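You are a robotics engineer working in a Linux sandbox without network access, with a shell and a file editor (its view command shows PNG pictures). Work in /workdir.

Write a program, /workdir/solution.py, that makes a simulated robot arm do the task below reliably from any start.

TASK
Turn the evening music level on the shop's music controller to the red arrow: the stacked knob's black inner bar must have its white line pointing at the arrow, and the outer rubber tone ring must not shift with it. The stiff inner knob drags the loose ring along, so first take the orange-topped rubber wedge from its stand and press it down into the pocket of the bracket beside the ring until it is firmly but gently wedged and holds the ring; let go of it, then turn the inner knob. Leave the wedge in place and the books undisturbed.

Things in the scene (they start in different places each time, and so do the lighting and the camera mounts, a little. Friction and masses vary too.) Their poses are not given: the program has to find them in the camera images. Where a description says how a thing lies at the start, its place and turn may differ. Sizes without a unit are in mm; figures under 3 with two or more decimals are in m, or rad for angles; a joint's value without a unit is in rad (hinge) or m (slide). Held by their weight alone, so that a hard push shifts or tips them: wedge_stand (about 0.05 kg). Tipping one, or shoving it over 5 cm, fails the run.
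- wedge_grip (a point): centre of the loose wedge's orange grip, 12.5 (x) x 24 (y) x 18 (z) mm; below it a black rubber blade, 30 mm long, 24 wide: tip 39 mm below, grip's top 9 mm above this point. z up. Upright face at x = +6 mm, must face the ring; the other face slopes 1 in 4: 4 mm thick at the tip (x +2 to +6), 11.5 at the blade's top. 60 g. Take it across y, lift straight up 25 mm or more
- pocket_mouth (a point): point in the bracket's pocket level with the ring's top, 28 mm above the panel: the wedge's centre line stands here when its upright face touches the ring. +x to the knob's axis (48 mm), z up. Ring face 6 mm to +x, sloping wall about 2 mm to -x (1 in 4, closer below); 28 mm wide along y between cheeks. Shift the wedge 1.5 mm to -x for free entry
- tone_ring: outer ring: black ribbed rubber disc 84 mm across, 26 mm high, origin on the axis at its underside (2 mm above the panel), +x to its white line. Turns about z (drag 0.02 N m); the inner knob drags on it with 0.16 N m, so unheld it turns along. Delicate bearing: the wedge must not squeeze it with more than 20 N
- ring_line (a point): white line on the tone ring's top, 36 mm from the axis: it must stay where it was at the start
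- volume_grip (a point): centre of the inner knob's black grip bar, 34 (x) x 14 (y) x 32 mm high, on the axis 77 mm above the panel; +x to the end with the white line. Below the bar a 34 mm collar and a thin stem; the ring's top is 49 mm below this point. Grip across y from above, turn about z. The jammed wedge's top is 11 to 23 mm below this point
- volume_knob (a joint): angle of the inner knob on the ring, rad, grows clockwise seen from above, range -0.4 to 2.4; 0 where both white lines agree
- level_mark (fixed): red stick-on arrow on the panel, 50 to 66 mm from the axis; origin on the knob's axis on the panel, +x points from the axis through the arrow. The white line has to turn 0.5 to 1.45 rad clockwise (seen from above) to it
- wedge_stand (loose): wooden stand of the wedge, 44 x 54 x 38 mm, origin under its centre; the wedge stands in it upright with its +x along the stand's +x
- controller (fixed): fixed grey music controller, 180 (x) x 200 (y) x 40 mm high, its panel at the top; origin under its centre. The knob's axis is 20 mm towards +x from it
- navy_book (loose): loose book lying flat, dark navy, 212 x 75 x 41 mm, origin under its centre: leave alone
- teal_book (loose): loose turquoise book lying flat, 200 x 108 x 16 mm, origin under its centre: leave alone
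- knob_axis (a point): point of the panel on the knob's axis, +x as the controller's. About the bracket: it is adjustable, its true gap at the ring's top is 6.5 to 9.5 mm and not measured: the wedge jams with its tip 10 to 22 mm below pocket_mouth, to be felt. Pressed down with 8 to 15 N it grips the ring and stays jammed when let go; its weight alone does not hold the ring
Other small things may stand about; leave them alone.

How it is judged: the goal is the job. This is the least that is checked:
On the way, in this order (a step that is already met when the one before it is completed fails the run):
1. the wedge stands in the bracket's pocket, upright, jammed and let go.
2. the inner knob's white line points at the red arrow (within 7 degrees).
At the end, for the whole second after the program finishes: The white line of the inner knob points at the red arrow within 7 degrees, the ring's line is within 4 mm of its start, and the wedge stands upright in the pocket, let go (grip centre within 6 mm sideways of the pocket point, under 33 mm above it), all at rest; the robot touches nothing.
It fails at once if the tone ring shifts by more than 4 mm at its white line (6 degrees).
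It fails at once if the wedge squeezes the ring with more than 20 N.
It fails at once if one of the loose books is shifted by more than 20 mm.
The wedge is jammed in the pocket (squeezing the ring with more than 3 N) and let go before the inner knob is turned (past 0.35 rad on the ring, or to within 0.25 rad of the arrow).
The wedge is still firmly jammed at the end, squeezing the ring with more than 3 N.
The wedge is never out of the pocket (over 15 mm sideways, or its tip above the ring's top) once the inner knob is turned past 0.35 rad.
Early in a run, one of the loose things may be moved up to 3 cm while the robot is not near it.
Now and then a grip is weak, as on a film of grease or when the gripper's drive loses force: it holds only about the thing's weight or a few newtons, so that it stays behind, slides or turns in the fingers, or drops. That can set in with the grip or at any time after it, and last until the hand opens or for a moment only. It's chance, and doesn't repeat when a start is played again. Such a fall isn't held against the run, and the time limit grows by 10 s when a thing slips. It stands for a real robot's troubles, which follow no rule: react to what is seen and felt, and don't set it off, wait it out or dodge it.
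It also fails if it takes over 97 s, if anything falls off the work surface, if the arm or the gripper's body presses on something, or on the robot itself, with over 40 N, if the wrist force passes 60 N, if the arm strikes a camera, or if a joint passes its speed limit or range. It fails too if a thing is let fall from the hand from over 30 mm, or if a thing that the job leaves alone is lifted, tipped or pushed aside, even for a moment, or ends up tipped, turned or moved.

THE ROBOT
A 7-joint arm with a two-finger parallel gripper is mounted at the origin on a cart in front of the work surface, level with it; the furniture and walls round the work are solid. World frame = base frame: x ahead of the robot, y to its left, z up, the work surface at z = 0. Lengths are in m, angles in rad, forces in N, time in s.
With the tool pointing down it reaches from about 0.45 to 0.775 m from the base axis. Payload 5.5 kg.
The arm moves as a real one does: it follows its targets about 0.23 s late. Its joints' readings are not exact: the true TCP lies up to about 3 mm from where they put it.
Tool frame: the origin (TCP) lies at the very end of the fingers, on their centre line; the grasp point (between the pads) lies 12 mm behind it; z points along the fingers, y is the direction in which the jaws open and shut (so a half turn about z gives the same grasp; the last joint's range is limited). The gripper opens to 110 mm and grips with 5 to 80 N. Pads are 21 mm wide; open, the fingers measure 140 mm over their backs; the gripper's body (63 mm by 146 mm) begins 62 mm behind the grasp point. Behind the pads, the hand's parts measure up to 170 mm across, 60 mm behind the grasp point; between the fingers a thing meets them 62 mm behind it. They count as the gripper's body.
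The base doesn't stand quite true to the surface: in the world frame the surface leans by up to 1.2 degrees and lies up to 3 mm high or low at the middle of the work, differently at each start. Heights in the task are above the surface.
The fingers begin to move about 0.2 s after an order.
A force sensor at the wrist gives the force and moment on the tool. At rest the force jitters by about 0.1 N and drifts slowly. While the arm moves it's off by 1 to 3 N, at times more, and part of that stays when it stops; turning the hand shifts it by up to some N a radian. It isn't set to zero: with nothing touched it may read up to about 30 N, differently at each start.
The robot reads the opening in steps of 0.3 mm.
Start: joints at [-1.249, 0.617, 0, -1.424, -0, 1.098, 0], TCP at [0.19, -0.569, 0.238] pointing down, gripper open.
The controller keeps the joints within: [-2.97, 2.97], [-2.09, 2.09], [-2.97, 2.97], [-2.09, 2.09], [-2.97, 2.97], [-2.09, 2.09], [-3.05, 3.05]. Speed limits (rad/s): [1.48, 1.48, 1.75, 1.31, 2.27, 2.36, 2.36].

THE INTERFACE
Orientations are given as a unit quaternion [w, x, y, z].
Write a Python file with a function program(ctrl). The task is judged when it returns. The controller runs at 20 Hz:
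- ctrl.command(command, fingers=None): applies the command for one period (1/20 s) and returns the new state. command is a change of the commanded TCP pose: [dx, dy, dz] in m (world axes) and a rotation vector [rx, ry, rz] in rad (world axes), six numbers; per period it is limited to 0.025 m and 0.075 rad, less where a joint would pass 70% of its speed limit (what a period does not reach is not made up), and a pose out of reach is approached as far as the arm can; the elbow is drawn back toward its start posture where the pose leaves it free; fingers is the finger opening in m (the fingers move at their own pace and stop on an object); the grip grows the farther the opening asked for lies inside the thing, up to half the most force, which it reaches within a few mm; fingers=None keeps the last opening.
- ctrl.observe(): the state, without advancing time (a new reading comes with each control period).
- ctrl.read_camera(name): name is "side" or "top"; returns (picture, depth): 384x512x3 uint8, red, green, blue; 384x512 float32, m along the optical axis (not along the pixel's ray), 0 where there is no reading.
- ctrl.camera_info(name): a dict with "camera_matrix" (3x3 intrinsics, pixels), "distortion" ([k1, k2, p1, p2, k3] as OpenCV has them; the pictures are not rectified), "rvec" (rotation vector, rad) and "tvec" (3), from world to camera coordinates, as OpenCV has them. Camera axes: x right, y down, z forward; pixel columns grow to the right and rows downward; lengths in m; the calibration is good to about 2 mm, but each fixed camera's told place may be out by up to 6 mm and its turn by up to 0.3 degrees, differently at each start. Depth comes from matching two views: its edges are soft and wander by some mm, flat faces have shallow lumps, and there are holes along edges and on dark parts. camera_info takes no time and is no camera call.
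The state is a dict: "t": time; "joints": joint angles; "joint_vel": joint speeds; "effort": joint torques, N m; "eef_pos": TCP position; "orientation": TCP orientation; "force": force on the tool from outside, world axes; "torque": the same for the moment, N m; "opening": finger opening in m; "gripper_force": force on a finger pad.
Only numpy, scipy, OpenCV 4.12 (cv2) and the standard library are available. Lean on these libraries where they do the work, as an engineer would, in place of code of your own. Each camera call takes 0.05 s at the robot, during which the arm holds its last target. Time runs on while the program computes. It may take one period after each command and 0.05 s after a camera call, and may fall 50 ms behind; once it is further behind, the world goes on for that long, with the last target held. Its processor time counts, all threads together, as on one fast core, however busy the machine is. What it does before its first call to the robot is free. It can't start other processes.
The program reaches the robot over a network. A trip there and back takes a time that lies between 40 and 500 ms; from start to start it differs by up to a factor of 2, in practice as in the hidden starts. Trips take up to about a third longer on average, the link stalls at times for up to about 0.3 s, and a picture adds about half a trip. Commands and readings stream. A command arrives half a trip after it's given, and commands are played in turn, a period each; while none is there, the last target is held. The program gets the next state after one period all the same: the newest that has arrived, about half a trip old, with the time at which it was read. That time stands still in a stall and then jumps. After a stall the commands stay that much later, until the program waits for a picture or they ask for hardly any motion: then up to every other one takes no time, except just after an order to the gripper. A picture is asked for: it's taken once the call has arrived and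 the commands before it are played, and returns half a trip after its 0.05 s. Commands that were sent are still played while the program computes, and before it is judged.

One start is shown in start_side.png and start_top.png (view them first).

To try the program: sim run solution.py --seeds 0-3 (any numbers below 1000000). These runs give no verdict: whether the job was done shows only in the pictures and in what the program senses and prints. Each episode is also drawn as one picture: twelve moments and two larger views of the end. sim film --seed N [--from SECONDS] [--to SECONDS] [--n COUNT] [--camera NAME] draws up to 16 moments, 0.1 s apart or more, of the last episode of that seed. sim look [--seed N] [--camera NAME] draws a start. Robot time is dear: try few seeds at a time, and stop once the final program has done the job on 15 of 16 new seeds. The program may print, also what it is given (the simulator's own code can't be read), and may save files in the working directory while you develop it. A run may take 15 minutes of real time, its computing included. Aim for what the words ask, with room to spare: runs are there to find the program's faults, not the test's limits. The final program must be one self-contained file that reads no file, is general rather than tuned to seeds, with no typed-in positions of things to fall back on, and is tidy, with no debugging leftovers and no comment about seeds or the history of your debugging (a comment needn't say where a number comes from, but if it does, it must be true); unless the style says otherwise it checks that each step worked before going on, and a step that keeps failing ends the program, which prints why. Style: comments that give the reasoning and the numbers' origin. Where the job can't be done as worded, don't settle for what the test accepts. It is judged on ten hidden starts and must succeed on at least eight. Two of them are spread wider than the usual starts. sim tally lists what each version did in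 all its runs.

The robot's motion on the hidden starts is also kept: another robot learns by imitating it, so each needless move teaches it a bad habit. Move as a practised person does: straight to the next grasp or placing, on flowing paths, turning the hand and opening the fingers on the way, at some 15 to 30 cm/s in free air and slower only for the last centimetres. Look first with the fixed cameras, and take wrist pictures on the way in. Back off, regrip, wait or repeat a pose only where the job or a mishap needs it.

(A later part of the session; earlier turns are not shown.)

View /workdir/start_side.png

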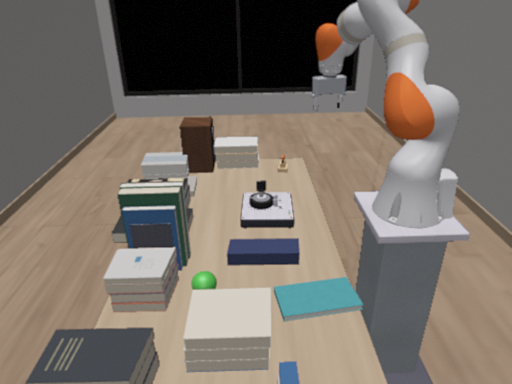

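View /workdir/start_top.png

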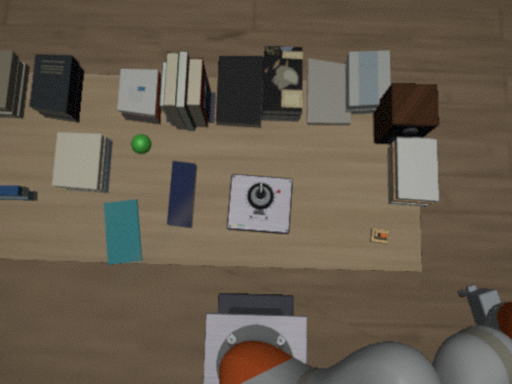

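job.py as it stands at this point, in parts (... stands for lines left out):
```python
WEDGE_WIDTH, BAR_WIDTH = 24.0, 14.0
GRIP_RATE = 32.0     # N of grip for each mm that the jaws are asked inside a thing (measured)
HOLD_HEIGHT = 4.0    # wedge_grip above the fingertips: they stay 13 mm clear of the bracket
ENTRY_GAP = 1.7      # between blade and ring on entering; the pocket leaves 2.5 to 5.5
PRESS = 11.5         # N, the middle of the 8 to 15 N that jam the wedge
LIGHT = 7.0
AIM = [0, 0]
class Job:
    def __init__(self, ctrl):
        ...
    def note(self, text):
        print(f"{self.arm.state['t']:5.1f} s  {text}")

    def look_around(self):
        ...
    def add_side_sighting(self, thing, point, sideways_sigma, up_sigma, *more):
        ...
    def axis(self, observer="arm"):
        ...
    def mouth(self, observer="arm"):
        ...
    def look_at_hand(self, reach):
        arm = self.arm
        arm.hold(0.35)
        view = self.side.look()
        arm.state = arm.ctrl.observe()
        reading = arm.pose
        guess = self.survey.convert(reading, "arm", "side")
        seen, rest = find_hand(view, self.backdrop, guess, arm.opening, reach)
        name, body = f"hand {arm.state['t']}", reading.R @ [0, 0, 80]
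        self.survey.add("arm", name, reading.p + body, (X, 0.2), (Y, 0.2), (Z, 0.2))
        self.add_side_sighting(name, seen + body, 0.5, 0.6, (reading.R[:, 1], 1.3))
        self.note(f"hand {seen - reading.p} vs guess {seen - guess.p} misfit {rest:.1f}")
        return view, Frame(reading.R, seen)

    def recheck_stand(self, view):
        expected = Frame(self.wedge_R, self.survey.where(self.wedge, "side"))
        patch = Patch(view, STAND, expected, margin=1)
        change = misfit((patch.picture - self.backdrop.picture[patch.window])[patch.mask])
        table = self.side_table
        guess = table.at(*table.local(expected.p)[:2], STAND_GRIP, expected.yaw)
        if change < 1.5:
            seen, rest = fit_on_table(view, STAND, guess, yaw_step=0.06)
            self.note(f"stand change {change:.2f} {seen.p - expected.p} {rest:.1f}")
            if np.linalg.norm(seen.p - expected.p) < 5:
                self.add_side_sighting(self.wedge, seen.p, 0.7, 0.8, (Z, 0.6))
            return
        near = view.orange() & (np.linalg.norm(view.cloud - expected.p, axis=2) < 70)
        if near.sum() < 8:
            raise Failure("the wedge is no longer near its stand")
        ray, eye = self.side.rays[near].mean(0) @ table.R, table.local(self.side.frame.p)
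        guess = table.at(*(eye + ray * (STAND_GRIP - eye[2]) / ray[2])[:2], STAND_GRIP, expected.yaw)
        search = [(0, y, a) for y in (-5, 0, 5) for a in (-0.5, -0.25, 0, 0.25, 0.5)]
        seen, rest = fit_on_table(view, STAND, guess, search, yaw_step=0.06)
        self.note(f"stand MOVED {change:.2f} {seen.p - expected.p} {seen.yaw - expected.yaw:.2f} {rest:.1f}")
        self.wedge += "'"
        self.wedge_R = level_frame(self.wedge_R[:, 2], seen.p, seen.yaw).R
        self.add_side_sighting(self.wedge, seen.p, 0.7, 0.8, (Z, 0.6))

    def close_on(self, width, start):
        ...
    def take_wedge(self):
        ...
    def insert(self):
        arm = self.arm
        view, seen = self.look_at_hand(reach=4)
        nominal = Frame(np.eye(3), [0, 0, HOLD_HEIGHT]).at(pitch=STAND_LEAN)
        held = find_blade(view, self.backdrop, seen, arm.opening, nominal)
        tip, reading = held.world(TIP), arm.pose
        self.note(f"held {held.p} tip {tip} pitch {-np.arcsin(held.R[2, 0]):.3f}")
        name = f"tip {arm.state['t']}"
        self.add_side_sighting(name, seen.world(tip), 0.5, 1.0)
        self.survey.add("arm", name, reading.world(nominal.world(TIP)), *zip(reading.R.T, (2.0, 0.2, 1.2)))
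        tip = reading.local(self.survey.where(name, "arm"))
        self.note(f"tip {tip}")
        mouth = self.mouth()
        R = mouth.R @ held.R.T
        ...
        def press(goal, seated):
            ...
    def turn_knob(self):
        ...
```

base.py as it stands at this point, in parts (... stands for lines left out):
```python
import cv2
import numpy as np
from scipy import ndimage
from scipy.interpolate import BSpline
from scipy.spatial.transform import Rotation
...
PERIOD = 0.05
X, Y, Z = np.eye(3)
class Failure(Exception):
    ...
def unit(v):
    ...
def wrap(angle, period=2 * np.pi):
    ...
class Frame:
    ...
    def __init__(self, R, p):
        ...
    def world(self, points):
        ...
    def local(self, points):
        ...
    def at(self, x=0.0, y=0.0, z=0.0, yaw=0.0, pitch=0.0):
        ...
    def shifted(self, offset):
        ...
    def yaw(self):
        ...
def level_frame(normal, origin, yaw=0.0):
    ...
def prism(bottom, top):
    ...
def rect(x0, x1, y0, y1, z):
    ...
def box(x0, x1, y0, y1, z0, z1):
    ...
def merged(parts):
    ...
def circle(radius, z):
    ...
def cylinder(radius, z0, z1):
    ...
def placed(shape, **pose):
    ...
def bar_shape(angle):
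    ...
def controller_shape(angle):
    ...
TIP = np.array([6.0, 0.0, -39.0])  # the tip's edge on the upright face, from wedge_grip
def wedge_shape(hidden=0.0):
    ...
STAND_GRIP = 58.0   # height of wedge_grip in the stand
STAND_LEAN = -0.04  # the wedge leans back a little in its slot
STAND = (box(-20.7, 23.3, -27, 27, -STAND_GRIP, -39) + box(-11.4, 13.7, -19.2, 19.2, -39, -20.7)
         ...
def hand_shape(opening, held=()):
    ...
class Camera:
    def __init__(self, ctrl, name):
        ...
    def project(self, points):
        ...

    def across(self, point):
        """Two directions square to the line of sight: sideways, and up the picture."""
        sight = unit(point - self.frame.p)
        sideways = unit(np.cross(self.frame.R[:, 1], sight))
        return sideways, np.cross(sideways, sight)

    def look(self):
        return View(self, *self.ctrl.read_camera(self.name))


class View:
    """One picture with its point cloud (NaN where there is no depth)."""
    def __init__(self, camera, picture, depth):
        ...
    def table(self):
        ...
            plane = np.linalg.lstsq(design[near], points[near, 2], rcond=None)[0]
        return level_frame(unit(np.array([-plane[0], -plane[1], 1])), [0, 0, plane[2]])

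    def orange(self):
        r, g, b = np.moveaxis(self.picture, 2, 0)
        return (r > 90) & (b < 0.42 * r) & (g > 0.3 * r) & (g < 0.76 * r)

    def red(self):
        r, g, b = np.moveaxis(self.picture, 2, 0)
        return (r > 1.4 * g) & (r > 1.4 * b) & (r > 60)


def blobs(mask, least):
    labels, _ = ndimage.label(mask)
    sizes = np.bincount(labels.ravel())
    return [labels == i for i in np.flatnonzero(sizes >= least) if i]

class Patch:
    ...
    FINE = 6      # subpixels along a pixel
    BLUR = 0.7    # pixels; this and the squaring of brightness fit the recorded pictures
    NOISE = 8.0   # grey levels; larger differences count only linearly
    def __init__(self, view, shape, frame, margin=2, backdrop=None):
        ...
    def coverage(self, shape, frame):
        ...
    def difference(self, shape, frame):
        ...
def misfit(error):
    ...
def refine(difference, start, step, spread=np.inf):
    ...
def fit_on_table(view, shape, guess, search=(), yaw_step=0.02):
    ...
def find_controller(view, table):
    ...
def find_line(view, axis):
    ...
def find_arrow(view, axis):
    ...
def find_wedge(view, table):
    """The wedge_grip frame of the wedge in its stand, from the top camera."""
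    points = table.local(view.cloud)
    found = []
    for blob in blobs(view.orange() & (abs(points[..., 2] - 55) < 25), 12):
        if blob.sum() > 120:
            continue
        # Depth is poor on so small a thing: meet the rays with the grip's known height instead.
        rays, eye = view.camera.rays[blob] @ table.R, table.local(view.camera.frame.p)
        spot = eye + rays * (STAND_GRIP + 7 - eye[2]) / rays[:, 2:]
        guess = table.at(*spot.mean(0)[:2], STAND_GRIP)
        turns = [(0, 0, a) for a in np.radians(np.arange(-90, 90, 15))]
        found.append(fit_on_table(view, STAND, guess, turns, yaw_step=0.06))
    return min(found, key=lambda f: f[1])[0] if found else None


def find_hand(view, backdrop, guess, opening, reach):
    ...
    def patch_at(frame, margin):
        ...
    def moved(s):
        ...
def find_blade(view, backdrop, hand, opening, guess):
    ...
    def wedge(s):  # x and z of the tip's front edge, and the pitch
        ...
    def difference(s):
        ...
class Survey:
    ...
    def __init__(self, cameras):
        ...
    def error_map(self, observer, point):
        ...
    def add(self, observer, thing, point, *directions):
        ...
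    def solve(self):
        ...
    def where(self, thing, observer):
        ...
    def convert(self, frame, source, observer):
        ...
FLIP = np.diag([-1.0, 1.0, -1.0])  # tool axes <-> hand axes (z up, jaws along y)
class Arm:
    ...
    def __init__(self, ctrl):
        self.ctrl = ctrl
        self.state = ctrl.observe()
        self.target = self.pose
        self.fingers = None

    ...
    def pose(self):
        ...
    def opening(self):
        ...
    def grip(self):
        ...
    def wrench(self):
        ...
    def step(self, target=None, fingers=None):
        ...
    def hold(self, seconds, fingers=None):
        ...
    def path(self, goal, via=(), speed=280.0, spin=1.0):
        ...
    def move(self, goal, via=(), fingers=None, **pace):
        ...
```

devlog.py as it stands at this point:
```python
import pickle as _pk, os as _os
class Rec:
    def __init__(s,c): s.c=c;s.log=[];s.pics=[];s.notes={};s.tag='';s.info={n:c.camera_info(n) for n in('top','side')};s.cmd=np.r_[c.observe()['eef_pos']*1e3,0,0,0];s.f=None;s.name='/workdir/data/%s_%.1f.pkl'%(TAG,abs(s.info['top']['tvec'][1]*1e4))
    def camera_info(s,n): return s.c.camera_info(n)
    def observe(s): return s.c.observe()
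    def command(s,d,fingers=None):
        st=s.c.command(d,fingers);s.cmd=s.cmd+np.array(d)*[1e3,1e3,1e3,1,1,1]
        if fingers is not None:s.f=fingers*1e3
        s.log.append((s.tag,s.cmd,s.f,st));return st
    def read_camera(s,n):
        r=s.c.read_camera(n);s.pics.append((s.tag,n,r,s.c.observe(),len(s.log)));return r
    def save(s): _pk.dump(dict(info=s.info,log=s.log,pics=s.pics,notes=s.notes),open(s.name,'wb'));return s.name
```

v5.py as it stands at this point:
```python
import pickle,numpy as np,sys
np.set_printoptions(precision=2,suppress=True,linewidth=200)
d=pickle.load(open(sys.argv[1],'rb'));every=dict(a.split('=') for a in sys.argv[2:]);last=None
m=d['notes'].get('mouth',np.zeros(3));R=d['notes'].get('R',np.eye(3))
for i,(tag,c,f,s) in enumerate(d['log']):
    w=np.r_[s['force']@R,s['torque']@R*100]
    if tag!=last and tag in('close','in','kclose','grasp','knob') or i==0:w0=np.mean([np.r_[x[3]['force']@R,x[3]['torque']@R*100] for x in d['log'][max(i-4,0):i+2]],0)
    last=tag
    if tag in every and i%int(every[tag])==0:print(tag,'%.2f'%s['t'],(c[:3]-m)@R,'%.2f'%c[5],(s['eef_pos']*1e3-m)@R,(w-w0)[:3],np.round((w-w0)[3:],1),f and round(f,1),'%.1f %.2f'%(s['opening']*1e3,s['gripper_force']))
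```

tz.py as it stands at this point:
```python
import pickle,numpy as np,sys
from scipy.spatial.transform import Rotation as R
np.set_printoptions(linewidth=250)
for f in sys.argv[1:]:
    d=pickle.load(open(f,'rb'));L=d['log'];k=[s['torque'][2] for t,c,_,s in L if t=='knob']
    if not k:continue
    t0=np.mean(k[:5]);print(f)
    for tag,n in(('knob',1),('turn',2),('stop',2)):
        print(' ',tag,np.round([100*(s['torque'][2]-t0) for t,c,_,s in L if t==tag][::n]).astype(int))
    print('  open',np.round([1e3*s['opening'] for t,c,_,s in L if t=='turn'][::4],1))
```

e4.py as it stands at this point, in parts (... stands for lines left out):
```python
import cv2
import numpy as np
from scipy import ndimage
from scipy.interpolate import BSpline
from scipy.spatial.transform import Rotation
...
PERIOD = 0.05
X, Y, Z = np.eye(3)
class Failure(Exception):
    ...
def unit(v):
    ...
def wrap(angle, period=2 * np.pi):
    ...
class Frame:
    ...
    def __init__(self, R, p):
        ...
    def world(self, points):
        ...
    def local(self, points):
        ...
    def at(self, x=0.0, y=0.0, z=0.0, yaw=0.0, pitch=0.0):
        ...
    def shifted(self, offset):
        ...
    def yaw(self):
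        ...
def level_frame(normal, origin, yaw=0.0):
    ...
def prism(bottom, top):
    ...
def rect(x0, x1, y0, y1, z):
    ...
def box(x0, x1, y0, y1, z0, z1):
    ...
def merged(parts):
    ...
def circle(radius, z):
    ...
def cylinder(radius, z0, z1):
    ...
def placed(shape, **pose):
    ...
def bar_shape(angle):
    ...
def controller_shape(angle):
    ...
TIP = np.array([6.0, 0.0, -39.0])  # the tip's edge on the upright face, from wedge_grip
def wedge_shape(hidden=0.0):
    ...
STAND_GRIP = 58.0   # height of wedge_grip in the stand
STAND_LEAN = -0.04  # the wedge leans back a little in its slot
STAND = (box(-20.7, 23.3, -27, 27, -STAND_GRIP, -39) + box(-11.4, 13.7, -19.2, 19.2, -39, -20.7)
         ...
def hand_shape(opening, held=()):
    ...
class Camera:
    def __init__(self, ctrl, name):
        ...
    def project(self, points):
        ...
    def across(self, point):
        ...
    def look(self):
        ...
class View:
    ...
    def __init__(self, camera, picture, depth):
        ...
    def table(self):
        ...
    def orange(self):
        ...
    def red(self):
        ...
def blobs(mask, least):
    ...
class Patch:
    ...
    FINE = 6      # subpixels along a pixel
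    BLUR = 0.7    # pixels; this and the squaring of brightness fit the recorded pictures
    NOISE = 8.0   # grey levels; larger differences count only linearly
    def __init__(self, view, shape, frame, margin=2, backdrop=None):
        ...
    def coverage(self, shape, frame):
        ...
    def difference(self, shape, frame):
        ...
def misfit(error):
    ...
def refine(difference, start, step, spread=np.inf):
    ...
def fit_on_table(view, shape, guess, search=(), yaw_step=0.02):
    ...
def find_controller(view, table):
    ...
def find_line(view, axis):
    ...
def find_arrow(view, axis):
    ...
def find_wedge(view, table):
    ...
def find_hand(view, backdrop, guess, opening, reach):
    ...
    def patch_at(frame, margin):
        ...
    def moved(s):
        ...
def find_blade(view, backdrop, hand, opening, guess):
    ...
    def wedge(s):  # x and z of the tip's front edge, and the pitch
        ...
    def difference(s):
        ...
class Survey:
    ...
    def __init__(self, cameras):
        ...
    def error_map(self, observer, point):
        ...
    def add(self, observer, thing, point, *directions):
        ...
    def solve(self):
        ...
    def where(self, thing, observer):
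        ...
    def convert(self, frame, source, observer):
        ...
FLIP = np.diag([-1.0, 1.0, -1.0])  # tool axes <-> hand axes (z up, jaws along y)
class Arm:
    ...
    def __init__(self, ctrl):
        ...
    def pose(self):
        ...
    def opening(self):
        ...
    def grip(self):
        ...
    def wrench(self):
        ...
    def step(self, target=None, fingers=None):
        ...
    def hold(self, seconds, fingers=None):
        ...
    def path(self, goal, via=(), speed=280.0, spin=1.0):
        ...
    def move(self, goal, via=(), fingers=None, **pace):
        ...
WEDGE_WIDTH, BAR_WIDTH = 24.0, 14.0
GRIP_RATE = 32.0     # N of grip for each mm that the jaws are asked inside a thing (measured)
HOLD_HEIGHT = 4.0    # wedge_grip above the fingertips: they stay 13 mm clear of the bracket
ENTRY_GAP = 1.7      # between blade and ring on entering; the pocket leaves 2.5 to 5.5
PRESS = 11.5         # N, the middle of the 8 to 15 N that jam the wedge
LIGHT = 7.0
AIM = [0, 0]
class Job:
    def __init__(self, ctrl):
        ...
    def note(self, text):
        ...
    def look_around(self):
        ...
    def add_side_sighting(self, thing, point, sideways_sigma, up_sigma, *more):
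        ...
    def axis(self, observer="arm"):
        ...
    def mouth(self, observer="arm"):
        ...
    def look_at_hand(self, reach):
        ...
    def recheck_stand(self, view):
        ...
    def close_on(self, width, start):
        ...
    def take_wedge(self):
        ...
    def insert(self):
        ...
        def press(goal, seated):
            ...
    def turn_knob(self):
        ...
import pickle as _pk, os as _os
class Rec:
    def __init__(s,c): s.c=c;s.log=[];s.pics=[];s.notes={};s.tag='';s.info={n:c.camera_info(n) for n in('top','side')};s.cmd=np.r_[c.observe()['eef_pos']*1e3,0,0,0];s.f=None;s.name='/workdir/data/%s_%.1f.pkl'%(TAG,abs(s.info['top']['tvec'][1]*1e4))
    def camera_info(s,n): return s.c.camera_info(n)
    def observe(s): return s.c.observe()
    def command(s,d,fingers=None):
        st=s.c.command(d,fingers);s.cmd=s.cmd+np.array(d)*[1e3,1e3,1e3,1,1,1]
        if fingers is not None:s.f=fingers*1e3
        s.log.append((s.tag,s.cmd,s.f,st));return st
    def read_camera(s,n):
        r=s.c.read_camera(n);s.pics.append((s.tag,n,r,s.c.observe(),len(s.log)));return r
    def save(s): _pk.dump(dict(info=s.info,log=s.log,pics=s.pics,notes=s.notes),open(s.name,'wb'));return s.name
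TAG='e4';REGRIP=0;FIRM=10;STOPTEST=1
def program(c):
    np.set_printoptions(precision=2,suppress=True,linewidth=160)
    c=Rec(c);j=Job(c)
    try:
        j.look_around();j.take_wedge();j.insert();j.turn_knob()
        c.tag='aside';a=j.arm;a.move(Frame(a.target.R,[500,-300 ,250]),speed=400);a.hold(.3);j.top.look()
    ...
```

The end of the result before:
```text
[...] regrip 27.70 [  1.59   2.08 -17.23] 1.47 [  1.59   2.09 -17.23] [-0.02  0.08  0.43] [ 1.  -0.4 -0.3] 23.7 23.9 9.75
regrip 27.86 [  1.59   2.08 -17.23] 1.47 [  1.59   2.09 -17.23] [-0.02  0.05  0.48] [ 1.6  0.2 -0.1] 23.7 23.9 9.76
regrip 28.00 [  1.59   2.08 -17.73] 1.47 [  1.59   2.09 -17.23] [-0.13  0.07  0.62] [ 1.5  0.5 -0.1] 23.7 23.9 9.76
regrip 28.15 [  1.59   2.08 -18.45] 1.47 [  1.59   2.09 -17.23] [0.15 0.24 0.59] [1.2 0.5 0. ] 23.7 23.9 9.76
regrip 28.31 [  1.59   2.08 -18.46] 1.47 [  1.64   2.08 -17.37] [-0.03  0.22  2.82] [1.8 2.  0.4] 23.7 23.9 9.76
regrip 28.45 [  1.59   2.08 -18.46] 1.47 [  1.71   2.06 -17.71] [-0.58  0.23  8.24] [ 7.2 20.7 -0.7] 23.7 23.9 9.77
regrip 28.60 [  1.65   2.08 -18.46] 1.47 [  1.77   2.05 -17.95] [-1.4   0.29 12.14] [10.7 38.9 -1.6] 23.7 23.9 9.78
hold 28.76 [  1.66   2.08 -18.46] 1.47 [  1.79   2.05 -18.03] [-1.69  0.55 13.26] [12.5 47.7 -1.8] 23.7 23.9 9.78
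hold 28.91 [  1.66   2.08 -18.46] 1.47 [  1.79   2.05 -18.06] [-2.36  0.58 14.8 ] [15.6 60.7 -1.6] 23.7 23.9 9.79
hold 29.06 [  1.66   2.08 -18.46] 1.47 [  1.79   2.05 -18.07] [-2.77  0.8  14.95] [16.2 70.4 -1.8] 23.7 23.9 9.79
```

```bash
cd /workdir; cat > job.py <<'E'


# ---------------------------------------------------------------- the job

WEDGE_WIDTH, BAR_WIDTH, PAD_WIDTH = 24.0, 14.0, 21.0
GRIP_RATE = 32.0    # N of grip for each mm that the jaws are asked inside a thing (measured)
SENSOR_LEVER = 0.22  # m from the wrist sensor to the blade (measured); moments are less noisy than forces
HOLD_HEIGHT = 4.0   # wedge_grip above the fingertips, which so stay 13 mm clear of the deepest jam
ENTRY_GAP = 1.7     # between blade and ring on entering; the pocket leaves 2.5 to 5.5 in all
DEEPEST = 24.0      # the tip jams at most 22 mm below the mouth
PRESS = 14.0        # N; of the 8 to 15 N that jam the wedge, more holds the ring better
TRIES = 4


class WedgeLost(Exception):
    """The wedge is not in the fingers."""


def bar_lag(opening):
    """The angle between bar and pads at which the jaws stand this far apart."""
    angles = np.linspace(0, 1.1, 50)
    on_pad_edges = BAR_WIDTH / np.cos(angles) + PAD_WIDTH * np.tan(angles)
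    on_bar_corners = BAR_WIDTH * np.cos(angles) + 34 * np.sin(angles)
    return np.interp(opening + 0.15, np.minimum(on_pad_edges, on_bar_corners), angles)


class Job:
    def __init__(self, ctrl):
        self.top, self.side = Camera(ctrl, "top"), Camera(ctrl, "side")
        self.arm = Arm(ctrl)
        self.survey = Survey([self.top, self.side])

    def say(self, text):
        print(f"{self.arm.state['t']:5.1f} s  {text}")

    def run(self):
        self.look_around()
        self.reach_for_wedge()
        for _ in range(TRIES):
            try:
                self.take_wedge()
                self.seat_wedge()
                self.press_wedge()
                break
            except WedgeLost:
                self.say("the wedge is not in the fingers")
                self.return_for_wedge()
        else:
            raise Failure("the wedge keeps slipping from the fingers")
        self.turn_knob()

    # ---- looking

    def look_around(self):
        self.backdrop = self.side.look()
        view = self.top.look()
        table, self.side_table = view.table(), self.backdrop.table()
        axis, self.line = find_controller(view, table)
        self.arrow = find_arrow(view, axis)
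        wedge = find_wedge(view, table)
        self.normal = unit(table.R[:, 2] + self.side_table.R[:, 2])
        self.axis_yaw, self.wedge_yaw, self.wedge_name = axis.yaw, wedge.yaw, "wedge"
        self.survey.add("top", "axis", axis.p, (X, 0.3), (Y, 0.3), (Z, 0.5))
        self.survey.add("top", "wedge", wedge.p, (X, 0.5), (Y, 0.5), (Z, 0.7))
        guess = self.side_table.at(*self.side_table.local(axis.p)[:2], 40, axis.yaw)
        search = [(x, y, 0) for x in (-10, 0, 10) for y in (-15, 0, 15)]
        seen, _ = fit_on_table(self.backdrop, controller_shape(self.line), guess, search)
        self.side_sees("axis", seen.p, 0.4, 0.5, (Z, 0.4))
        for i, spot in enumerate([(-150, 0, 0), (0, -300, 0), (0, 300, 0)]):
            for name, plane in (("top", table), ("side", self.side_table)):
                point = plane.world(plane.local(axis.p + spot) * [1, 1, 0])
                self.survey.add(name, f"table {i}", point, (Z, 0.8))
        self.say(f"the knob has to turn {np.degrees(wrap(self.line - self.arrow)):.0f} degrees")
        self.say(f"axis {axis.p} {axis.yaw:.2f} wedge {wedge.p} {wedge.yaw:.2f} line {self.line:.2f}")  #DEV

    def side_sees(self, thing, point, sideways_sigma, up_sigma, *more):
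        sideways, up = self.side.across(point)
        self.survey.add("side", thing, point, (sideways, sideways_sigma), (up, up_sigma), *more)

    def axis(self):
        return level_frame(self.normal, self.survey.where("axis", "arm"), self.axis_yaw)

    def mouth(self):
        return self.axis().at(-48, 0, 28)

    def wedge(self, observer="arm"):
        return level_frame(self.normal, self.survey.where(self.wedge_name, observer), self.wedge_yaw)

    def look_at_hand(self, reach):
        """Tie the side camera to the arm where it stands; returns the view and the hand in it."""
        arm = self.arm
        arm.hold(0.35)  # the arm's lag has to die away
        view = self.side.look()
        arm.observe()
        reading = arm.pose
        guess = self.survey.convert(reading, "arm", "side")
        seen, rest = find_hand(view, self.backdrop, guess, arm.opening, reach)
        name, body = f"hand {arm.state['t']}", reading.R @ [0, 0, 80]
        self.survey.add("arm", name, reading.p + body, (X, 0.2), (Y, 0.2), (Z, 0.2))
        self.side_sees(name, seen + body, 0.5, 0.6, (reading.R[:, 1], 1.3))
        self.say(f"hand {seen - reading.p} vs guess {seen - guess.p} misfit {rest:.1f}")  #DEV
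        return view, Frame(reading.R, seen)

    def check_stand(self, view):
        """The stand may have been moved since the first look, and the arm now hides it from above."""
        expected, table = self.wedge("side"), self.side_table
        patch = Patch(view, STAND, expected, margin=1)
        change = misfit((patch.picture - self.backdrop.picture[patch.window])[patch.mask])
        if change < 1.0 and self.wedge_name == "wedge":
            guess = table.at(*table.local(expected.p)[:2], STAND_GRIP, expected.yaw)
            seen, rest = fit_on_table(view, STAND, guess, yaw_step=0.06)
            self.say(f"stand change {change:.2f} {seen.p - expected.p} {rest:.1f}")  #DEV
            if np.linalg.norm(seen.p - expected.p) < 5:  # otherwise it is partly hidden
                self.side_sees(self.wedge_name, seen.p, 0.7, 0.8, (Z, 0.6))
            return
        near = view.orange() & (np.linalg.norm(view.cloud - expected.p, axis=2) < 70)
        if near.sum() < 8 or np.median(table.local(view.cloud[near])[:, 2]) < 40:
            raise Failure("the wedge is no longer in its stand")
        guess = table.at(*self.side.meet(near, table, STAND_GRIP), STAND_GRIP, expected.yaw)
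        search = [(0, y, a) for y in (-5, 0, 5) for a in (-0.5, -0.25, 0, 0.25, 0.5)]
        seen, rest = fit_on_table(view, STAND, guess, search, yaw_step=0.06)
        self.say(f"the wedge stands {np.linalg.norm(seen.p - expected.p):.0f} mm from where it was")
        self.say(f"stand MOVED {change:.2f} {seen.p - expected.p} {seen.yaw - expected.yaw:.2f} {rest:.1f}")  #DEV
        self.wedge_name, self.wedge_yaw = self.wedge_name + "'", seen.yaw
        self.side_sees(self.wedge_name, seen.p, 0.7, 0.8, (Z, 0.6))

    def check_wedge_in_pocket(self):
        view, expected = self.side.look(), self.survey.convert(self.jammed, "arm", "side")
        near = view.orange() & (np.linalg.norm(view.cloud - expected.p, axis=2) < 50)
        if near.sum() < 8:
            raise Failure("the wedge is not to be seen in the pocket")
        sight = unit(self.side.rays[near].mean(0))
        off = np.linalg.norm(np.cross(sight, expected.p - self.side.frame.p))
        self.say(f"wedge off {off:.1f} n {near.sum()}")  #DEV
        if off > 12:
            raise Failure("the wedge does not stand in the pocket")

    # ---- the wedge

    def reach_for_wedge(self):
        """Swing round the base, above everything on the surface, to just over the wedge."""
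        here, hover = self.arm.target.p, self.wedge().at(z=46)
        bearings = np.linspace(np.arctan2(here[1], here[0]), np.arctan2(hover.p[1], hover.p[0]), 5)
        radii = np.linspace(np.hypot(*here[:2]), np.hypot(*hover.p[:2]), 5)
        arc = np.column_stack([radii * np.cos(bearings), radii * np.sin(bearings), np.linspace(here[2], 190, 5)])
        self.arm.move(hover, [*arc[1:-1], hover.world([0, 0, 70])], fingers=46)

    def return_for_wedge(self):
        hover = self.wedge().at(z=46)
        self.arm.move(hover, [self.arm.target.world([0, 0, 40]), hover.world([0, 0, 30])], fingers=46)

    def close_on(self, width, start):
        """Close steadily until the grip is firm; returns the opening, grip and moment about x meanwhile."""
        arm, log = self.arm, []
        for order in [*np.arange(start, width - 2, -0.9), *[width - 2] * 28]:
            arm.step(fingers=order)
            log.append((arm.opening, arm.grip, arm.wrench[3:] @ arm.target.R[:, 0]))
            if arm.grip > 20:
                break
        return np.array(log).T

    def holds_wedge(self):
        return self.arm.grip > 0.05 and self.arm.opening > WEDGE_WIDTH - 1

    def take_wedge(self):
        arm = self.arm
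        view, _ = self.look_at_hand(reach=16)
        self.check_stand(view)
        grasp = self.wedge().at(z=-HOLD_HEIGHT)
        arm.move(grasp, [grasp.world([0, 0, 42]), grasp.world([0, 0, 25])], fingers=38, speed=100)
        opening, grip, moment = self.close_on(WEDGE_WIDTH, 35)
        # The cameras are weakest along the jaws. The finger that touches first, and the opening
        # at which it does, tell where the wedge really stood (half a mm is lost to its turn).
        touch = np.argmax(grip > 0.02)
        if touch >= 3:
            side = np.sign(moment[touch:touch + 2].mean() - moment[touch - 3:touch].mean())
            offset = side * max(opening[touch - 1:touch + 1].mean() - WEDGE_WIDTH - 0.5, 0) / 2
            self.survey.add("arm", self.wedge_name, grasp.world([0, offset, HOLD_HEIGHT]), (grasp.R[:, 1], 0.5))
            self.say(f"grasp offset {offset:.2f} opening {arm.opening:.1f} grip {arm.grip:.1f}")  #DEV
        if arm.grip < 20 and self.holds_wedge():
            self.say("the grip is weak: gripping again")
            arm.hold(0.5, fingers=32)
            self.close_on(WEDGE_WIDTH, 28)
        if not self.holds_wedge():
            raise WedgeLost
        # Straight up out of the slot, then over to hang 20 mm above the pocket.
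        hover = self.mouth().at(-ENTRY_GAP, 0, 20 + 39 - HOLD_HEIGHT)
        for pose in arm.path(hover, [grasp.world([0, 0, 30]), grasp.world([0, 0, 85]), hover.world([-5, 0, 20])]):
            arm.step(pose)
            if not self.holds_wedge():
                raise WedgeLost

    def find_held_wedge(self):
        """The wedge's frame within the hand: it leans in its stand, and it may have slipped."""
        arm = self.arm
        view, seen = self.look_at_hand(reach=4)
        if not self.holds_wedge():
            raise WedgeLost
        usual = Frame(np.eye(3), [0, 0, HOLD_HEIGHT + 0.5]).at(x=0.5, pitch=STAND_LEAN)
        held = find_blade(view, self.backdrop, seen, arm.opening, usual)
        if held is None:
            raise Failure("the wedge's blade is not to be seen below the fingers")
        name, reading = f"tip {arm.state['t']}", arm.pose
        slipped = np.linalg.norm(held.world(TIP) - usual.world(TIP)) > 4.5
        self.side_sees(name, seen.world(held.world(TIP)), 0.5, 1.0)
        sigmas = (9, 0.2, 9) if slipped else (1.5, 0.2, 1.0)
        self.survey.add("arm", name, reading.world(usual.world(TIP)), *zip(reading.R.T, sigmas))
        tip = reading.local(self.survey.where(name, "arm"))
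        self.say(f"held {held.p} tip {held.world(TIP)} pitch {-np.arcsin(held.R[2, 0]):.3f} fused {tip}")  #DEV
        return held.shifted(tip - held.world(TIP))

    def feel(self, tare, frame):
        """The force on the blade in a frame's axes."""
        wrench = self.arm.wrench - tare
        moment = wrench[3:] @ frame.R
        return np.array([-moment[1] / SENSOR_LEVER, moment[0] / SENSOR_LEVER, wrench[:3] @ frame.R[:, 2]])

    def seat_wedge(self):
        """Lower the blade into the pocket until it sits there."""
        arm = self.arm
        held = self.find_held_wedge()
        aim = np.zeros(3)
        aim[:2] += AIM  #DEV
        sideways = iter([-1.5, 3.0, -4.5])  # toward the wall first: its edge is the farther one
        for _ in range(TRIES + 1):
            mouth = self.mouth()
            R = mouth.R @ held.R.T  # stands the wedge upright
            # With the hand at the origin of `entry`, the tip is level with the ring's top.
            entry = Frame(mouth.R, mouth.world(aim + [6 - ENTRY_GAP, 0, 0]) - R @ held.world(TIP))
            arm.ctrl.notes.update(mouth=entry.p, R=mouth.R)  #DEV
            arm.move(Frame(R, entry.world([0, 0, 4])), [entry.world([0, 0, 6])], speed=50)
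            arm.hold(0.3, fingers=WEDGE_WIDTH - 6 / GRIP_RATE)
            landed = self.lower_blade(entry, R, aim)
            if landed is None:
                return
            self.say("the blade met the pocket's rim: moving it over")
            if abs(landed) > 6:
                aim[1] -= 2.2 * np.sign(landed)
            else:
                aim[0] += next(sideways, 0)
        raise Failure("the blade does not go into the pocket")

    def lower_blade(self, entry, R, aim):
        """Feel the way down. Returns None once seated, or at which y along the tip it met the rim.

        The arm is stiff and its readings come late. So the target never runs more than 2 mm ahead of
        the last reading, and the grip is so light that the pads give before the ring is hurt.
        """
        arm = self.arm
        tare, spot, cheek = arm.hold(0.15), entry.local(arm.target.p), None
        for _ in range(400):
            force, at = self.feel(tare, entry), entry.local(arm.pose.p)
            if not self.holds_wedge():
                return self.abandon_or_follow(at)
            if force[2] - np.hypot(*force[:2]) > 2.5 or at[2] < -DEEPEST + 0.5:  # more than rubbing
                break
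            if at[2] > -1 and np.abs(force).max() < 1:
                tare = tare + 0.2 * (arm.wrench - tare)
            floor = -DEEPEST
            if cheek is None:
                # The turning ring drags the wedge to +y, and a wedge that slides works loose.
                # So lay it against that cheek, while it is still too high to touch the ring.
                floor = -6.5
                if at[2] < -3 and (force[1] < -0.6 or at[1] > 5):
                    cheek = spot[1] = at[1]
                    self.say(f"cheek {at + aim}")  #DEV
                elif at[2] < -3:
                    spot[1] = min(spot[1] + 0.25, at[1] + 1.3)
            down = np.clip(spot[2] - max(at[2] - 2.0, floor), 0, 0.3)
            spot[2] -= down
            spot[0] += 0.004 * force[0] + (down / 4 if force[0] > 0.4 else 0)  # follow the 1 in 4 wall
            arm.step(Frame(R, entry.world(spot)))
        else:
            raise Failure("the arm does not follow into the pocket")
        spot[2] = at[2] - 0.5
        arm.step(Frame(R, entry.world(spot)))
        self.say(f"stop at {at} force {force}")  #DEV
        if cheek is not None:
            self.survey.add("arm", "axis", self.axis().world([0, aim[1] + cheek - 2, 0]), (entry.R[:, 1], 0.4))
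            self.jammed = self.mouth().at(z=39 + max(at[2], -19))
            self.lowest = entry.world([0, 0, -DEEPEST - 3])[2]
            return None
        # On a cheek the blade is pushed 12 mm off its middle; on the ring or the wall it is not.
        arm.hold(0.5)
        loaded = arm.hold(0.3)
        arm.move(arm.target.at(z=3), speed=30)
        arm.hold(0.6)
        load = (loaded - arm.hold(0.3)).reshape(2, 3) @ entry.R
        landed = 1000 * (load[1, 0] - SENSOR_LEVER * load[0, 1]) / max(load[0, 2], 3)
        self.say(f"load {load.ravel()} landed {landed:.1f}")  #DEV
        return landed

    def abandon_or_follow(self, at):
        raise WedgeLost

    def press_wedge(self):
        """Let the wedge settle flat against ring and wall, then press it home and let go.

        Jammed the least bit askew it would right itself when let go, and lose its hold.
        """
        arm = self.arm
        for _ in range(TRIES):
            start = arm.target
            tare = self.regrip()
            if arm.grip > 10 and self.push_down(tare):
                arm.hold(0.3, fingers=42)
                return
            self.say("the pads slide on the wedge: gripping again")
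            arm.hold(0.3, fingers=WEDGE_WIDTH + 4)
            arm.move(start, speed=30)
        raise Failure("the wedge cannot be pressed home")

    def regrip(self):
        """Ease the jaws open and shut them again; returns the sensor's reading without load."""
        arm = self.arm
        arm.hold(0.25, fingers=WEDGE_WIDTH + 1.5)
        was_open = False
        for _ in range(30):
            arm.step(fingers=WEDGE_WIDTH - 20 / GRIP_RATE)
            was_open = was_open or arm.grip < 0.5
            if was_open and arm.grip > 10:
                break
        if arm.opening < WEDGE_WIDTH - 0.45 and arm.grip < 0.05:
            raise WedgeLost
        return arm.hold(0.15)

    def push_down(self, tare):
        """Build up the pressing force; False if the hand goes on sinking without it."""
        arm = self.arm
        start = arm.target
        base = Frame(self.mouth().R, start.p)
        outward = unit(start.p * [1, 1, 0]) @ base.R
        spot, pressed = np.zeros(3), 0.0
        for _ in range(120):
            force, at = self.feel(tare, base), base.local(arm.pose.p)
            pressed += 0.5 * (force[2] - pressed)
            if pressed > PRESS - 0.6:
                self.say(f"pressed the wedge home with {pressed:.1f} N")
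                self.say(f"at {at} force {force}")  #DEV
                return True
            if at[2] < -4 or arm.pose.p[2] < self.lowest:
                return False
            # The arm gives 1 mm for 43 N, the wedge 1 mm for 25 N or less (both measured).
            goal = at[2] - force[2] / 43 - (PRESS - force[2]) / 16
            spot[2] -= np.clip(spot[2] - goal, 0.005, 0.15)
            spot[:2] += 0.004 * force[:2] * [1, force[1] > 0 or force[1] < -1]
            # Pressing bends the arm outward by 0.026 mm/N (measured), which would tilt the wedge.
            bend = 0.026 * min(-spot[2] * 10, PRESS) * outward
            arm.step(Frame(start.R, base.world(spot - bend)))
        return False

    # ---- the knob

    def turn_knob(self):
        arm = self.arm
        # The fingertips stay above the collar and the wedge. The jaws lead the bar a little, so that
        # closing can only nudge it clockwise, the way in which the wedge is backed by the cheek.
        grasp = self.axis().at(z=71, yaw=self.line - 0.06)
        via = [arm.target.world([0, 0, 22])]
        if abs(self.line) > 0.4:  # the open jaws do not pass the bar end-on
            via = [arm.target.world([0, 0, 70]), grasp.world([0, 0, 45])]
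        arm.move(grasp, via, speed=130)
        self.check_wedge_in_pocket()
        for _ in range(TRIES):
            tare = arm.hold(0.1)
            self.close_on(BAR_WIDTH, 23)
            self.say(f"bar opening {arm.opening:.1f} grip {arm.grip:.1f}")  #DEV
            if arm.opening < BAR_WIDTH - 1:
                raise Failure("the knob's bar is not between the fingers")
            if arm.grip > 20 and self.twist(tare):
                break
            self.say("the grip on the knob is weak: gripping again")
            arm.hold(0.8)
            lag = bar_lag(arm.opening)
            arm.hold(0.3, fingers=42)
            arm.move(arm.target.at(yaw=lag - 0.04))
        else:
            raise Failure("the knob keeps slipping in the fingers")
        DEVHOOK(self, tare)  #DEV
        arm.hold(0.3, fingers=36)
        arm.move(arm.target.at(z=55), speed=150)
        self.check_wedge_in_pocket()
        self.say("done")

    def twist(self, tare):
        """Turn the gripped bar to the arrow, yielding sideways to its axis; False if it slips.

        Friction can keep the pads a few degrees askew on the bar. The opening shows
        by how much, and the hand turns on by as much.
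        """
        arm, axis = self.arm, self.axis()
        spot, lag = axis.local(arm.target.p), bar_lag(arm.opening)
        goal = axis.at(*spot, yaw=self.arrow)
        turn = list(arm.path(goal, spin=0.8))
        for i, pose in enumerate(turn + [goal] * 40):
            if bar_lag(arm.opening) > 0.3 or arm.grip < 5:
                return False
            lag += 0.3 * (bar_lag(arm.opening) - lag)
            error = wrap(arm.pose.yaw + lag - goal.yaw)
            if i >= len(turn) and abs(error) < 0.02:
                self.say(f"the bar points at the arrow, within {np.degrees(abs(error)):.1f} degrees by the hand's angle")
                self.say(f"AXIS ERROR {axis.local(arm.pose.p)} opening {arm.opening:.1f} lag {lag:.3f}")  #DEV
                return True
            force = (arm.wrench - tare)[:3] @ axis.R
            spot[:2] += 0.3 * (axis.local(arm.pose.p) + force / 25 - spot)[:2]
            arm.step(Frame(pose.at(yaw=-lag * min((i + 1) / len(turn), 1)).R, axis.world(spot)))
        return False


def program(ctrl):
    try:
        Job(ctrl).run()
    except Failure as reason:
        print(f"Stopped: {reason}.")
E
python3 - <<'E'
s=open('/workdir/base.py').read()
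def rep(a,b):
    global s
    assert a in s,a
    s=s.replace(a,b)
rep('''    def look(self):''','''    def meet(self, pixels, frame, height):
        """Where the mean ray of some pixels passes a height in a frame, as (x, y) in that frame.

        On a small thing of known height this is better than its depth.
        """
        ray, eye = self.rays[pixels].mean(0) @ frame.R, frame.local(self.frame.p)
        return (eye + ray * (height - eye[2]) / ray[2])[:2]

    def look(self):''')
a=s.index("        # Depth is poor on so small");b=s.index("        turns = [")
s=s[:a]+"        guess = table.at(*view.camera.meet(blob, table, STAND_GRIP + 7), STAND_GRIP)\n"+s[b:]
rep("    return min(found, key=lambda f: f[1])[0] if found else None",'''    if not found:
        raise Failure("the wedge is not to be seen")
    return min(found, key=lambda f: f[1])[0]''')
rep('''
    def red(self):
        r, g, b = np.moveaxis(self.picture, 2, 0)
        return (r > 1.4 * g) & (r > 1.4 * b) & (r > 60)
''','')
rep('''        self.state = ctrl.observe()
        self.target = self.pose
        self.fingers = None
''','''        self.observe()
        self.target = self.pose
        self.fingers = None

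    def observe(self):
        self.state = self.ctrl.observe()
''')
open('/workdir/base.py','w').write(s)
s=open('/workdir/devlog.py').read()
rep("        st=s.c.command","        s.mark();st=s.c.command")
rep("        r=s.c.read_camera","        s.mark();r=s.c.read_camera")
s+='''    def mark(s):
        import sys;f=sys._getframe(2)
        while f and type(f.f_locals.get('self')).__name__!='Job':f=f.f_back
        s.tag=f.f_code.co_name if f else 'dev'
'''
open('/workdir/devlog.py','w').write(s)
s=open('/workdir/v5.py').read()
rep("('close','in','kclose','grasp','knob')","('close_on','lower_blade','push_down','twist')")
open('/workdir/v5.py','w').write(s)
s=open('/workdir/tz.py').read()
s=s.replace("t=='knob'","t=='turn_knob'").replace("k[:5]","k[-2:] if 0 else [s['torque'][2] for t,c,_,s in L[:[x[0] for x in L].index('twist')]][-16:-10]").replace("('knob',1),('turn',2),('stop',2)","('twist',2),('dev',2)").replace("t=='turn']","t=='twist']")
open('/workdir/tz.py','w').write(s)
E
cat > devmain.py <<'E'
def DEVHOOK(j,tare):
    if not STOPTEST:return
    arm,axis=j.arm,j.axis();spot=axis.local(arm.target.p)
    for yaw, spin in ((-2.2, 1.0), (-2.75, .3)):
        for pose in arm.path(axis.at(z=71, yaw=yaw), spin=spin):
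            force = (arm.wrench - tare)[:3] @ axis.R
            spot[:2] += 0.3 * (axis.local(arm.pose.p) + force / 25 - spot)[:2]
            arm.step(Frame(pose.R, axis.world(spot)))
    arm.hold(.5);raise Failure('tested')
def program(c):
    np.set_printoptions(precision=2,suppress=True,linewidth=160)
    c=Rec(c);j=Job(c)
    try:
        j.run()
        a=j.arm;a.move(Frame(a.target.R,[500,-300 ,250]),speed=400);a.hold(.3);j.top.look()
    except Failure as e: print('FAIL',e)
    finally: print(c.save())
E
cat > mk.sh <<'E'
(cat base.py job.py devlog.py; echo "TAG='$1';STOPTEST=0;AIM=(0,0);$2"; cat devmain.py) > dev.py
E
sh mk.sh e6 "STOPTEST=1"; sim run dev.py --seeds 0-3 | grep -v drawn; python3 tz.py data/e6*
```

```text
seed 0: ran (27.54 s, 0.53 s of it while the program computed)
  peaks (forces smoothed over 0.04 s; joint_speed as a share of its limit): {'wrist_N': 15.15, 'joint_speed': 0.39}
  printed:
      0.0 s  the knob has to turn 67 degrees
      0.0 s  axis [644.19 -22.61  43.39] -0.24 wedge [547.   240.3   64.26] -0.33 line -0.13
      5.8 s  hand [ 0.64  0.13 -7.86] vs guess [ 2.33 -2.17 -4.01] misfit 1.1
      5.8 s  stand change 0.18 [-1.42 -1.56  0.06] 2.3
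      8.0 s  grasp offset -1.58 opening 23.6 grip 28.3
     10.5 s  hand [ 0.09  1.83 -7.76] vs guess [-0.72 -0.01 -0.46] misfit 0.9
     10.5 s  held [-0.93  0.    4.85] tip [  7.31   0.   -33.74] pitch -0.058 fused [  7.34  -0.01 -34.07]
     14.4 s  cheek [ 0.07  1.5  -6.35]
     16.1 s  stop at [  1.53   1.52 -11.88] force [ 0.13 -0.    2.67]
     17.8 s  pressed the wedge home with 13.6 N
     17.8 s  at [ 0.05 -0.   -0.4 ] force [-2.05 -0.53 14.17]
     19.0 s  wedge off 4.2 n 20
     20.4 s  bar opening 14.7 grip 36.7
     22.4 s  the bar points at the arrow, within 0.9 degrees by the hand's angle
     22.4 s  AXIS ERROR [ 0.34  1.21 70.99] opening 14.2 lag 0.016
    FAIL tested
    /workdir/data/e6_5653.5.pkl
seed 1: ran (28.77 s, 0.53 s of it while the program computed)
  peaks (forces smoothed over 0.04 s; joint_speed as a share of its limit): {'wrist_N': 17.41, 'joint_speed': 0.38}
  printed:
      0.0 s  the knob has to turn 49 degrees
      0.0 s  axis [598.7   -0.53  37.75] 0.22 wedge [491.36 175.85  58.04] -0.11 line -0.23
      5.6 s  hand [ 0.75 -3.16 -0.36] vs guess [-0.68  0.12 -1.76] misfit 1.6
      5.6 s  stand change 0.20 [-0.25 -0.32 -0.2 ] 5.3
      7.8 s  grasp offset 0.00 opening 23.6 grip 40.0
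     10.1 s  hand [-0.67 -3.83 -0.32] vs guess [-1.55 -0.77 -0.44] misfit 1.7
     10.1 s  held [0.56 0.   7.42] tip [  8.44   0.   -31.25] pitch -0.048 fused [  7.83  -0.02 -33.16]
     14.5 s  cheek [-0.    2.39 -6.5 ]
     17.6 s  stop at [  1.91   2.38 -17.03] force [0.03 0.09 4.1 ]
     19.2 s  pressed the wedge home with 14.1 N
     19.2 s  at [ 0.04 -0.01 -0.33] force [-2.36  0.24 15.79]
     20.4 s  wedge off 6.8 n 15
     21.8 s  bar opening 15.8 grip 23.4
     23.4 s  the bar points at the arrow, within 1.1 degrees by the hand's angle
     23.4 s  AXIS ERROR [ 0.63  0.61 70.99] opening 14.7 lag 0.041
    FAIL tested
    /workdir/data/e6_5330.3.pkl
seed 2: ran (24.97 s, 0.46 s of it while the program computed)
  peaks (forces smoothed over 0.04 s; joint_speed as a share of its limit): {'wrist_N': 17.43, 'joint_speed': 0.45}
  printed:
      0.0 s  the knob has to turn 63 degrees
      0.0 s  axis [573.82  -0.93  43.29] -0.20 wedge [ 436.27 -172.68   57.84] 0.36 line -0.13
      4.0 s  hand [  7.96  -4.64 -11.69] vs guess [ 6.02 -5.49 -2.18] misfit 1.6
      4.0 s  stand change 0.26 [ 0.15 -0.68 -0.1 ] 3.4
      6.0 s  grasp offset -0.61 opening 23.6 grip 30.0
      8.3 s  hand [  6.91  -4.72 -11.3 ] vs guess [-0.5  -1.76 -0.88] misfit 1.9
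      8.3 s  held [0.61 0.   6.86] tip [  8.56   0.   -31.79] pitch -0.050 fused [  8.36  -0.02 -33.22]
     11.8 s  cheek [-0.03  1.05 -5.95]
     13.9 s  stop at [  1.22   0.99 -14.48] force [-0.08 -0.99  5.71]
     15.3 s  pressed the wedge home with 13.9 N
     15.3 s  at [ 0.05 -0.07 -0.33] force [-2.   -0.7  15.49]
     16.5 s  wedge off 6.2 n 17
     17.8 s  bar opening 14.2 grip 39.1
     19.8 s  the bar points at the arrow, within 0.9 degrees by the hand's angle
     19.8 s  AXIS ERROR [-0.4  -0.63 70.96] opening 14.2 lag 0.016
    FAIL tested
    /workdir/data/e6_5488.7.pkl
seed 3: ran (28.62 s, 0.46 s of it while the program computed)
  peaks (forces smoothed over 0.04 s; joint_speed as a share of its limit): {'wrist_N': 15.97, 'joint_speed': 0.39}
  printed:
      0.0 s  the knob has to turn 54 degrees
      0.0 s  axis [ 657.71 -100.94   41.35] 0.04 wedge [ 491.06 -355.69   56.02] 0.06 line -0.15
      4.0 s  hand [-1.69 -1.21  7.  ] vs guess [-0.91 -3.4   3.49] misfit 2.3
      4.0 s  stand change 0.10 [-0.49 -1.4  -0.32] 3.6
      6.1 s  grasp offset -0.05 opening 23.6 grip 40.0
      8.7 s  hand [-1.1   0.15  6.28] vs guess [0.39 1.18 0.  ] misfit 2.5
      8.7 s  held [0.92 0.   4.48] tip [  8.33   0.   -34.28] pitch -0.036 fused [  8.41   0.   -34.36]
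     13.0 s  cheek [-0.03  1.75 -6.46]
     17.0 s  stop at [  1.5    1.73 -20.73] force [ 1.24 -0.08  3.81]
     18.7 s  pressed the wedge home with 13.7 N
     18.7 s  at [ 0.07 -0.04 -0.35] force [-2.01  0.45 14.58]
     19.9 s  wedge off 6.0 n 8
     21.4 s  bar opening 14.5 grip 38.0
     23.2 s  the bar points at the arrow, within 0.8 degrees by the hand's angle
     23.2 s  AXIS ERROR [-0.18 -0.43 70.98] opening 14.5 lag 0.029
    FAIL tested
    /workdir/data/e6_5441.2.pkl
4 run
data/e6_5330.3.pkl
  twist [16 15 15 16 16 16 16 16 15 14 14 12 11 10  9  9  8]
  dev []
  open [15.3 14.7 14.7 14.7 14.7 14.7 14.7 14.7 14.7]
data/e6_5441.2.pkl
  twist [15 15 15 16 17 17 17 15 16 16 15 15 15 15 14 15 13 14 13]
  dev []
  open [14.5 14.5 14.5 14.5 14.5 14.5 14.5 14.5 14.5 14.5]
data/e6_5488.7.pkl
  twist [16 16 16 16 16 17 16 16 15 14 15 15 14 15 14 13 13 12 12 13]
  dev []
  open [14.2 14.2 14.2 14.2 14.2 14.2 14.2 14.2 14.2 14.2]
data/e6_5653.5.pkl
  twist [15 15 15 15 15 16 16 15 15 14 13 13 13 13 12 12 12 11  9 10 10]
  dev []
  open [14.2 14.2 14.2 14.2 14.2 14.2 14.2 14.2 14.2 14.2 14.2]
```

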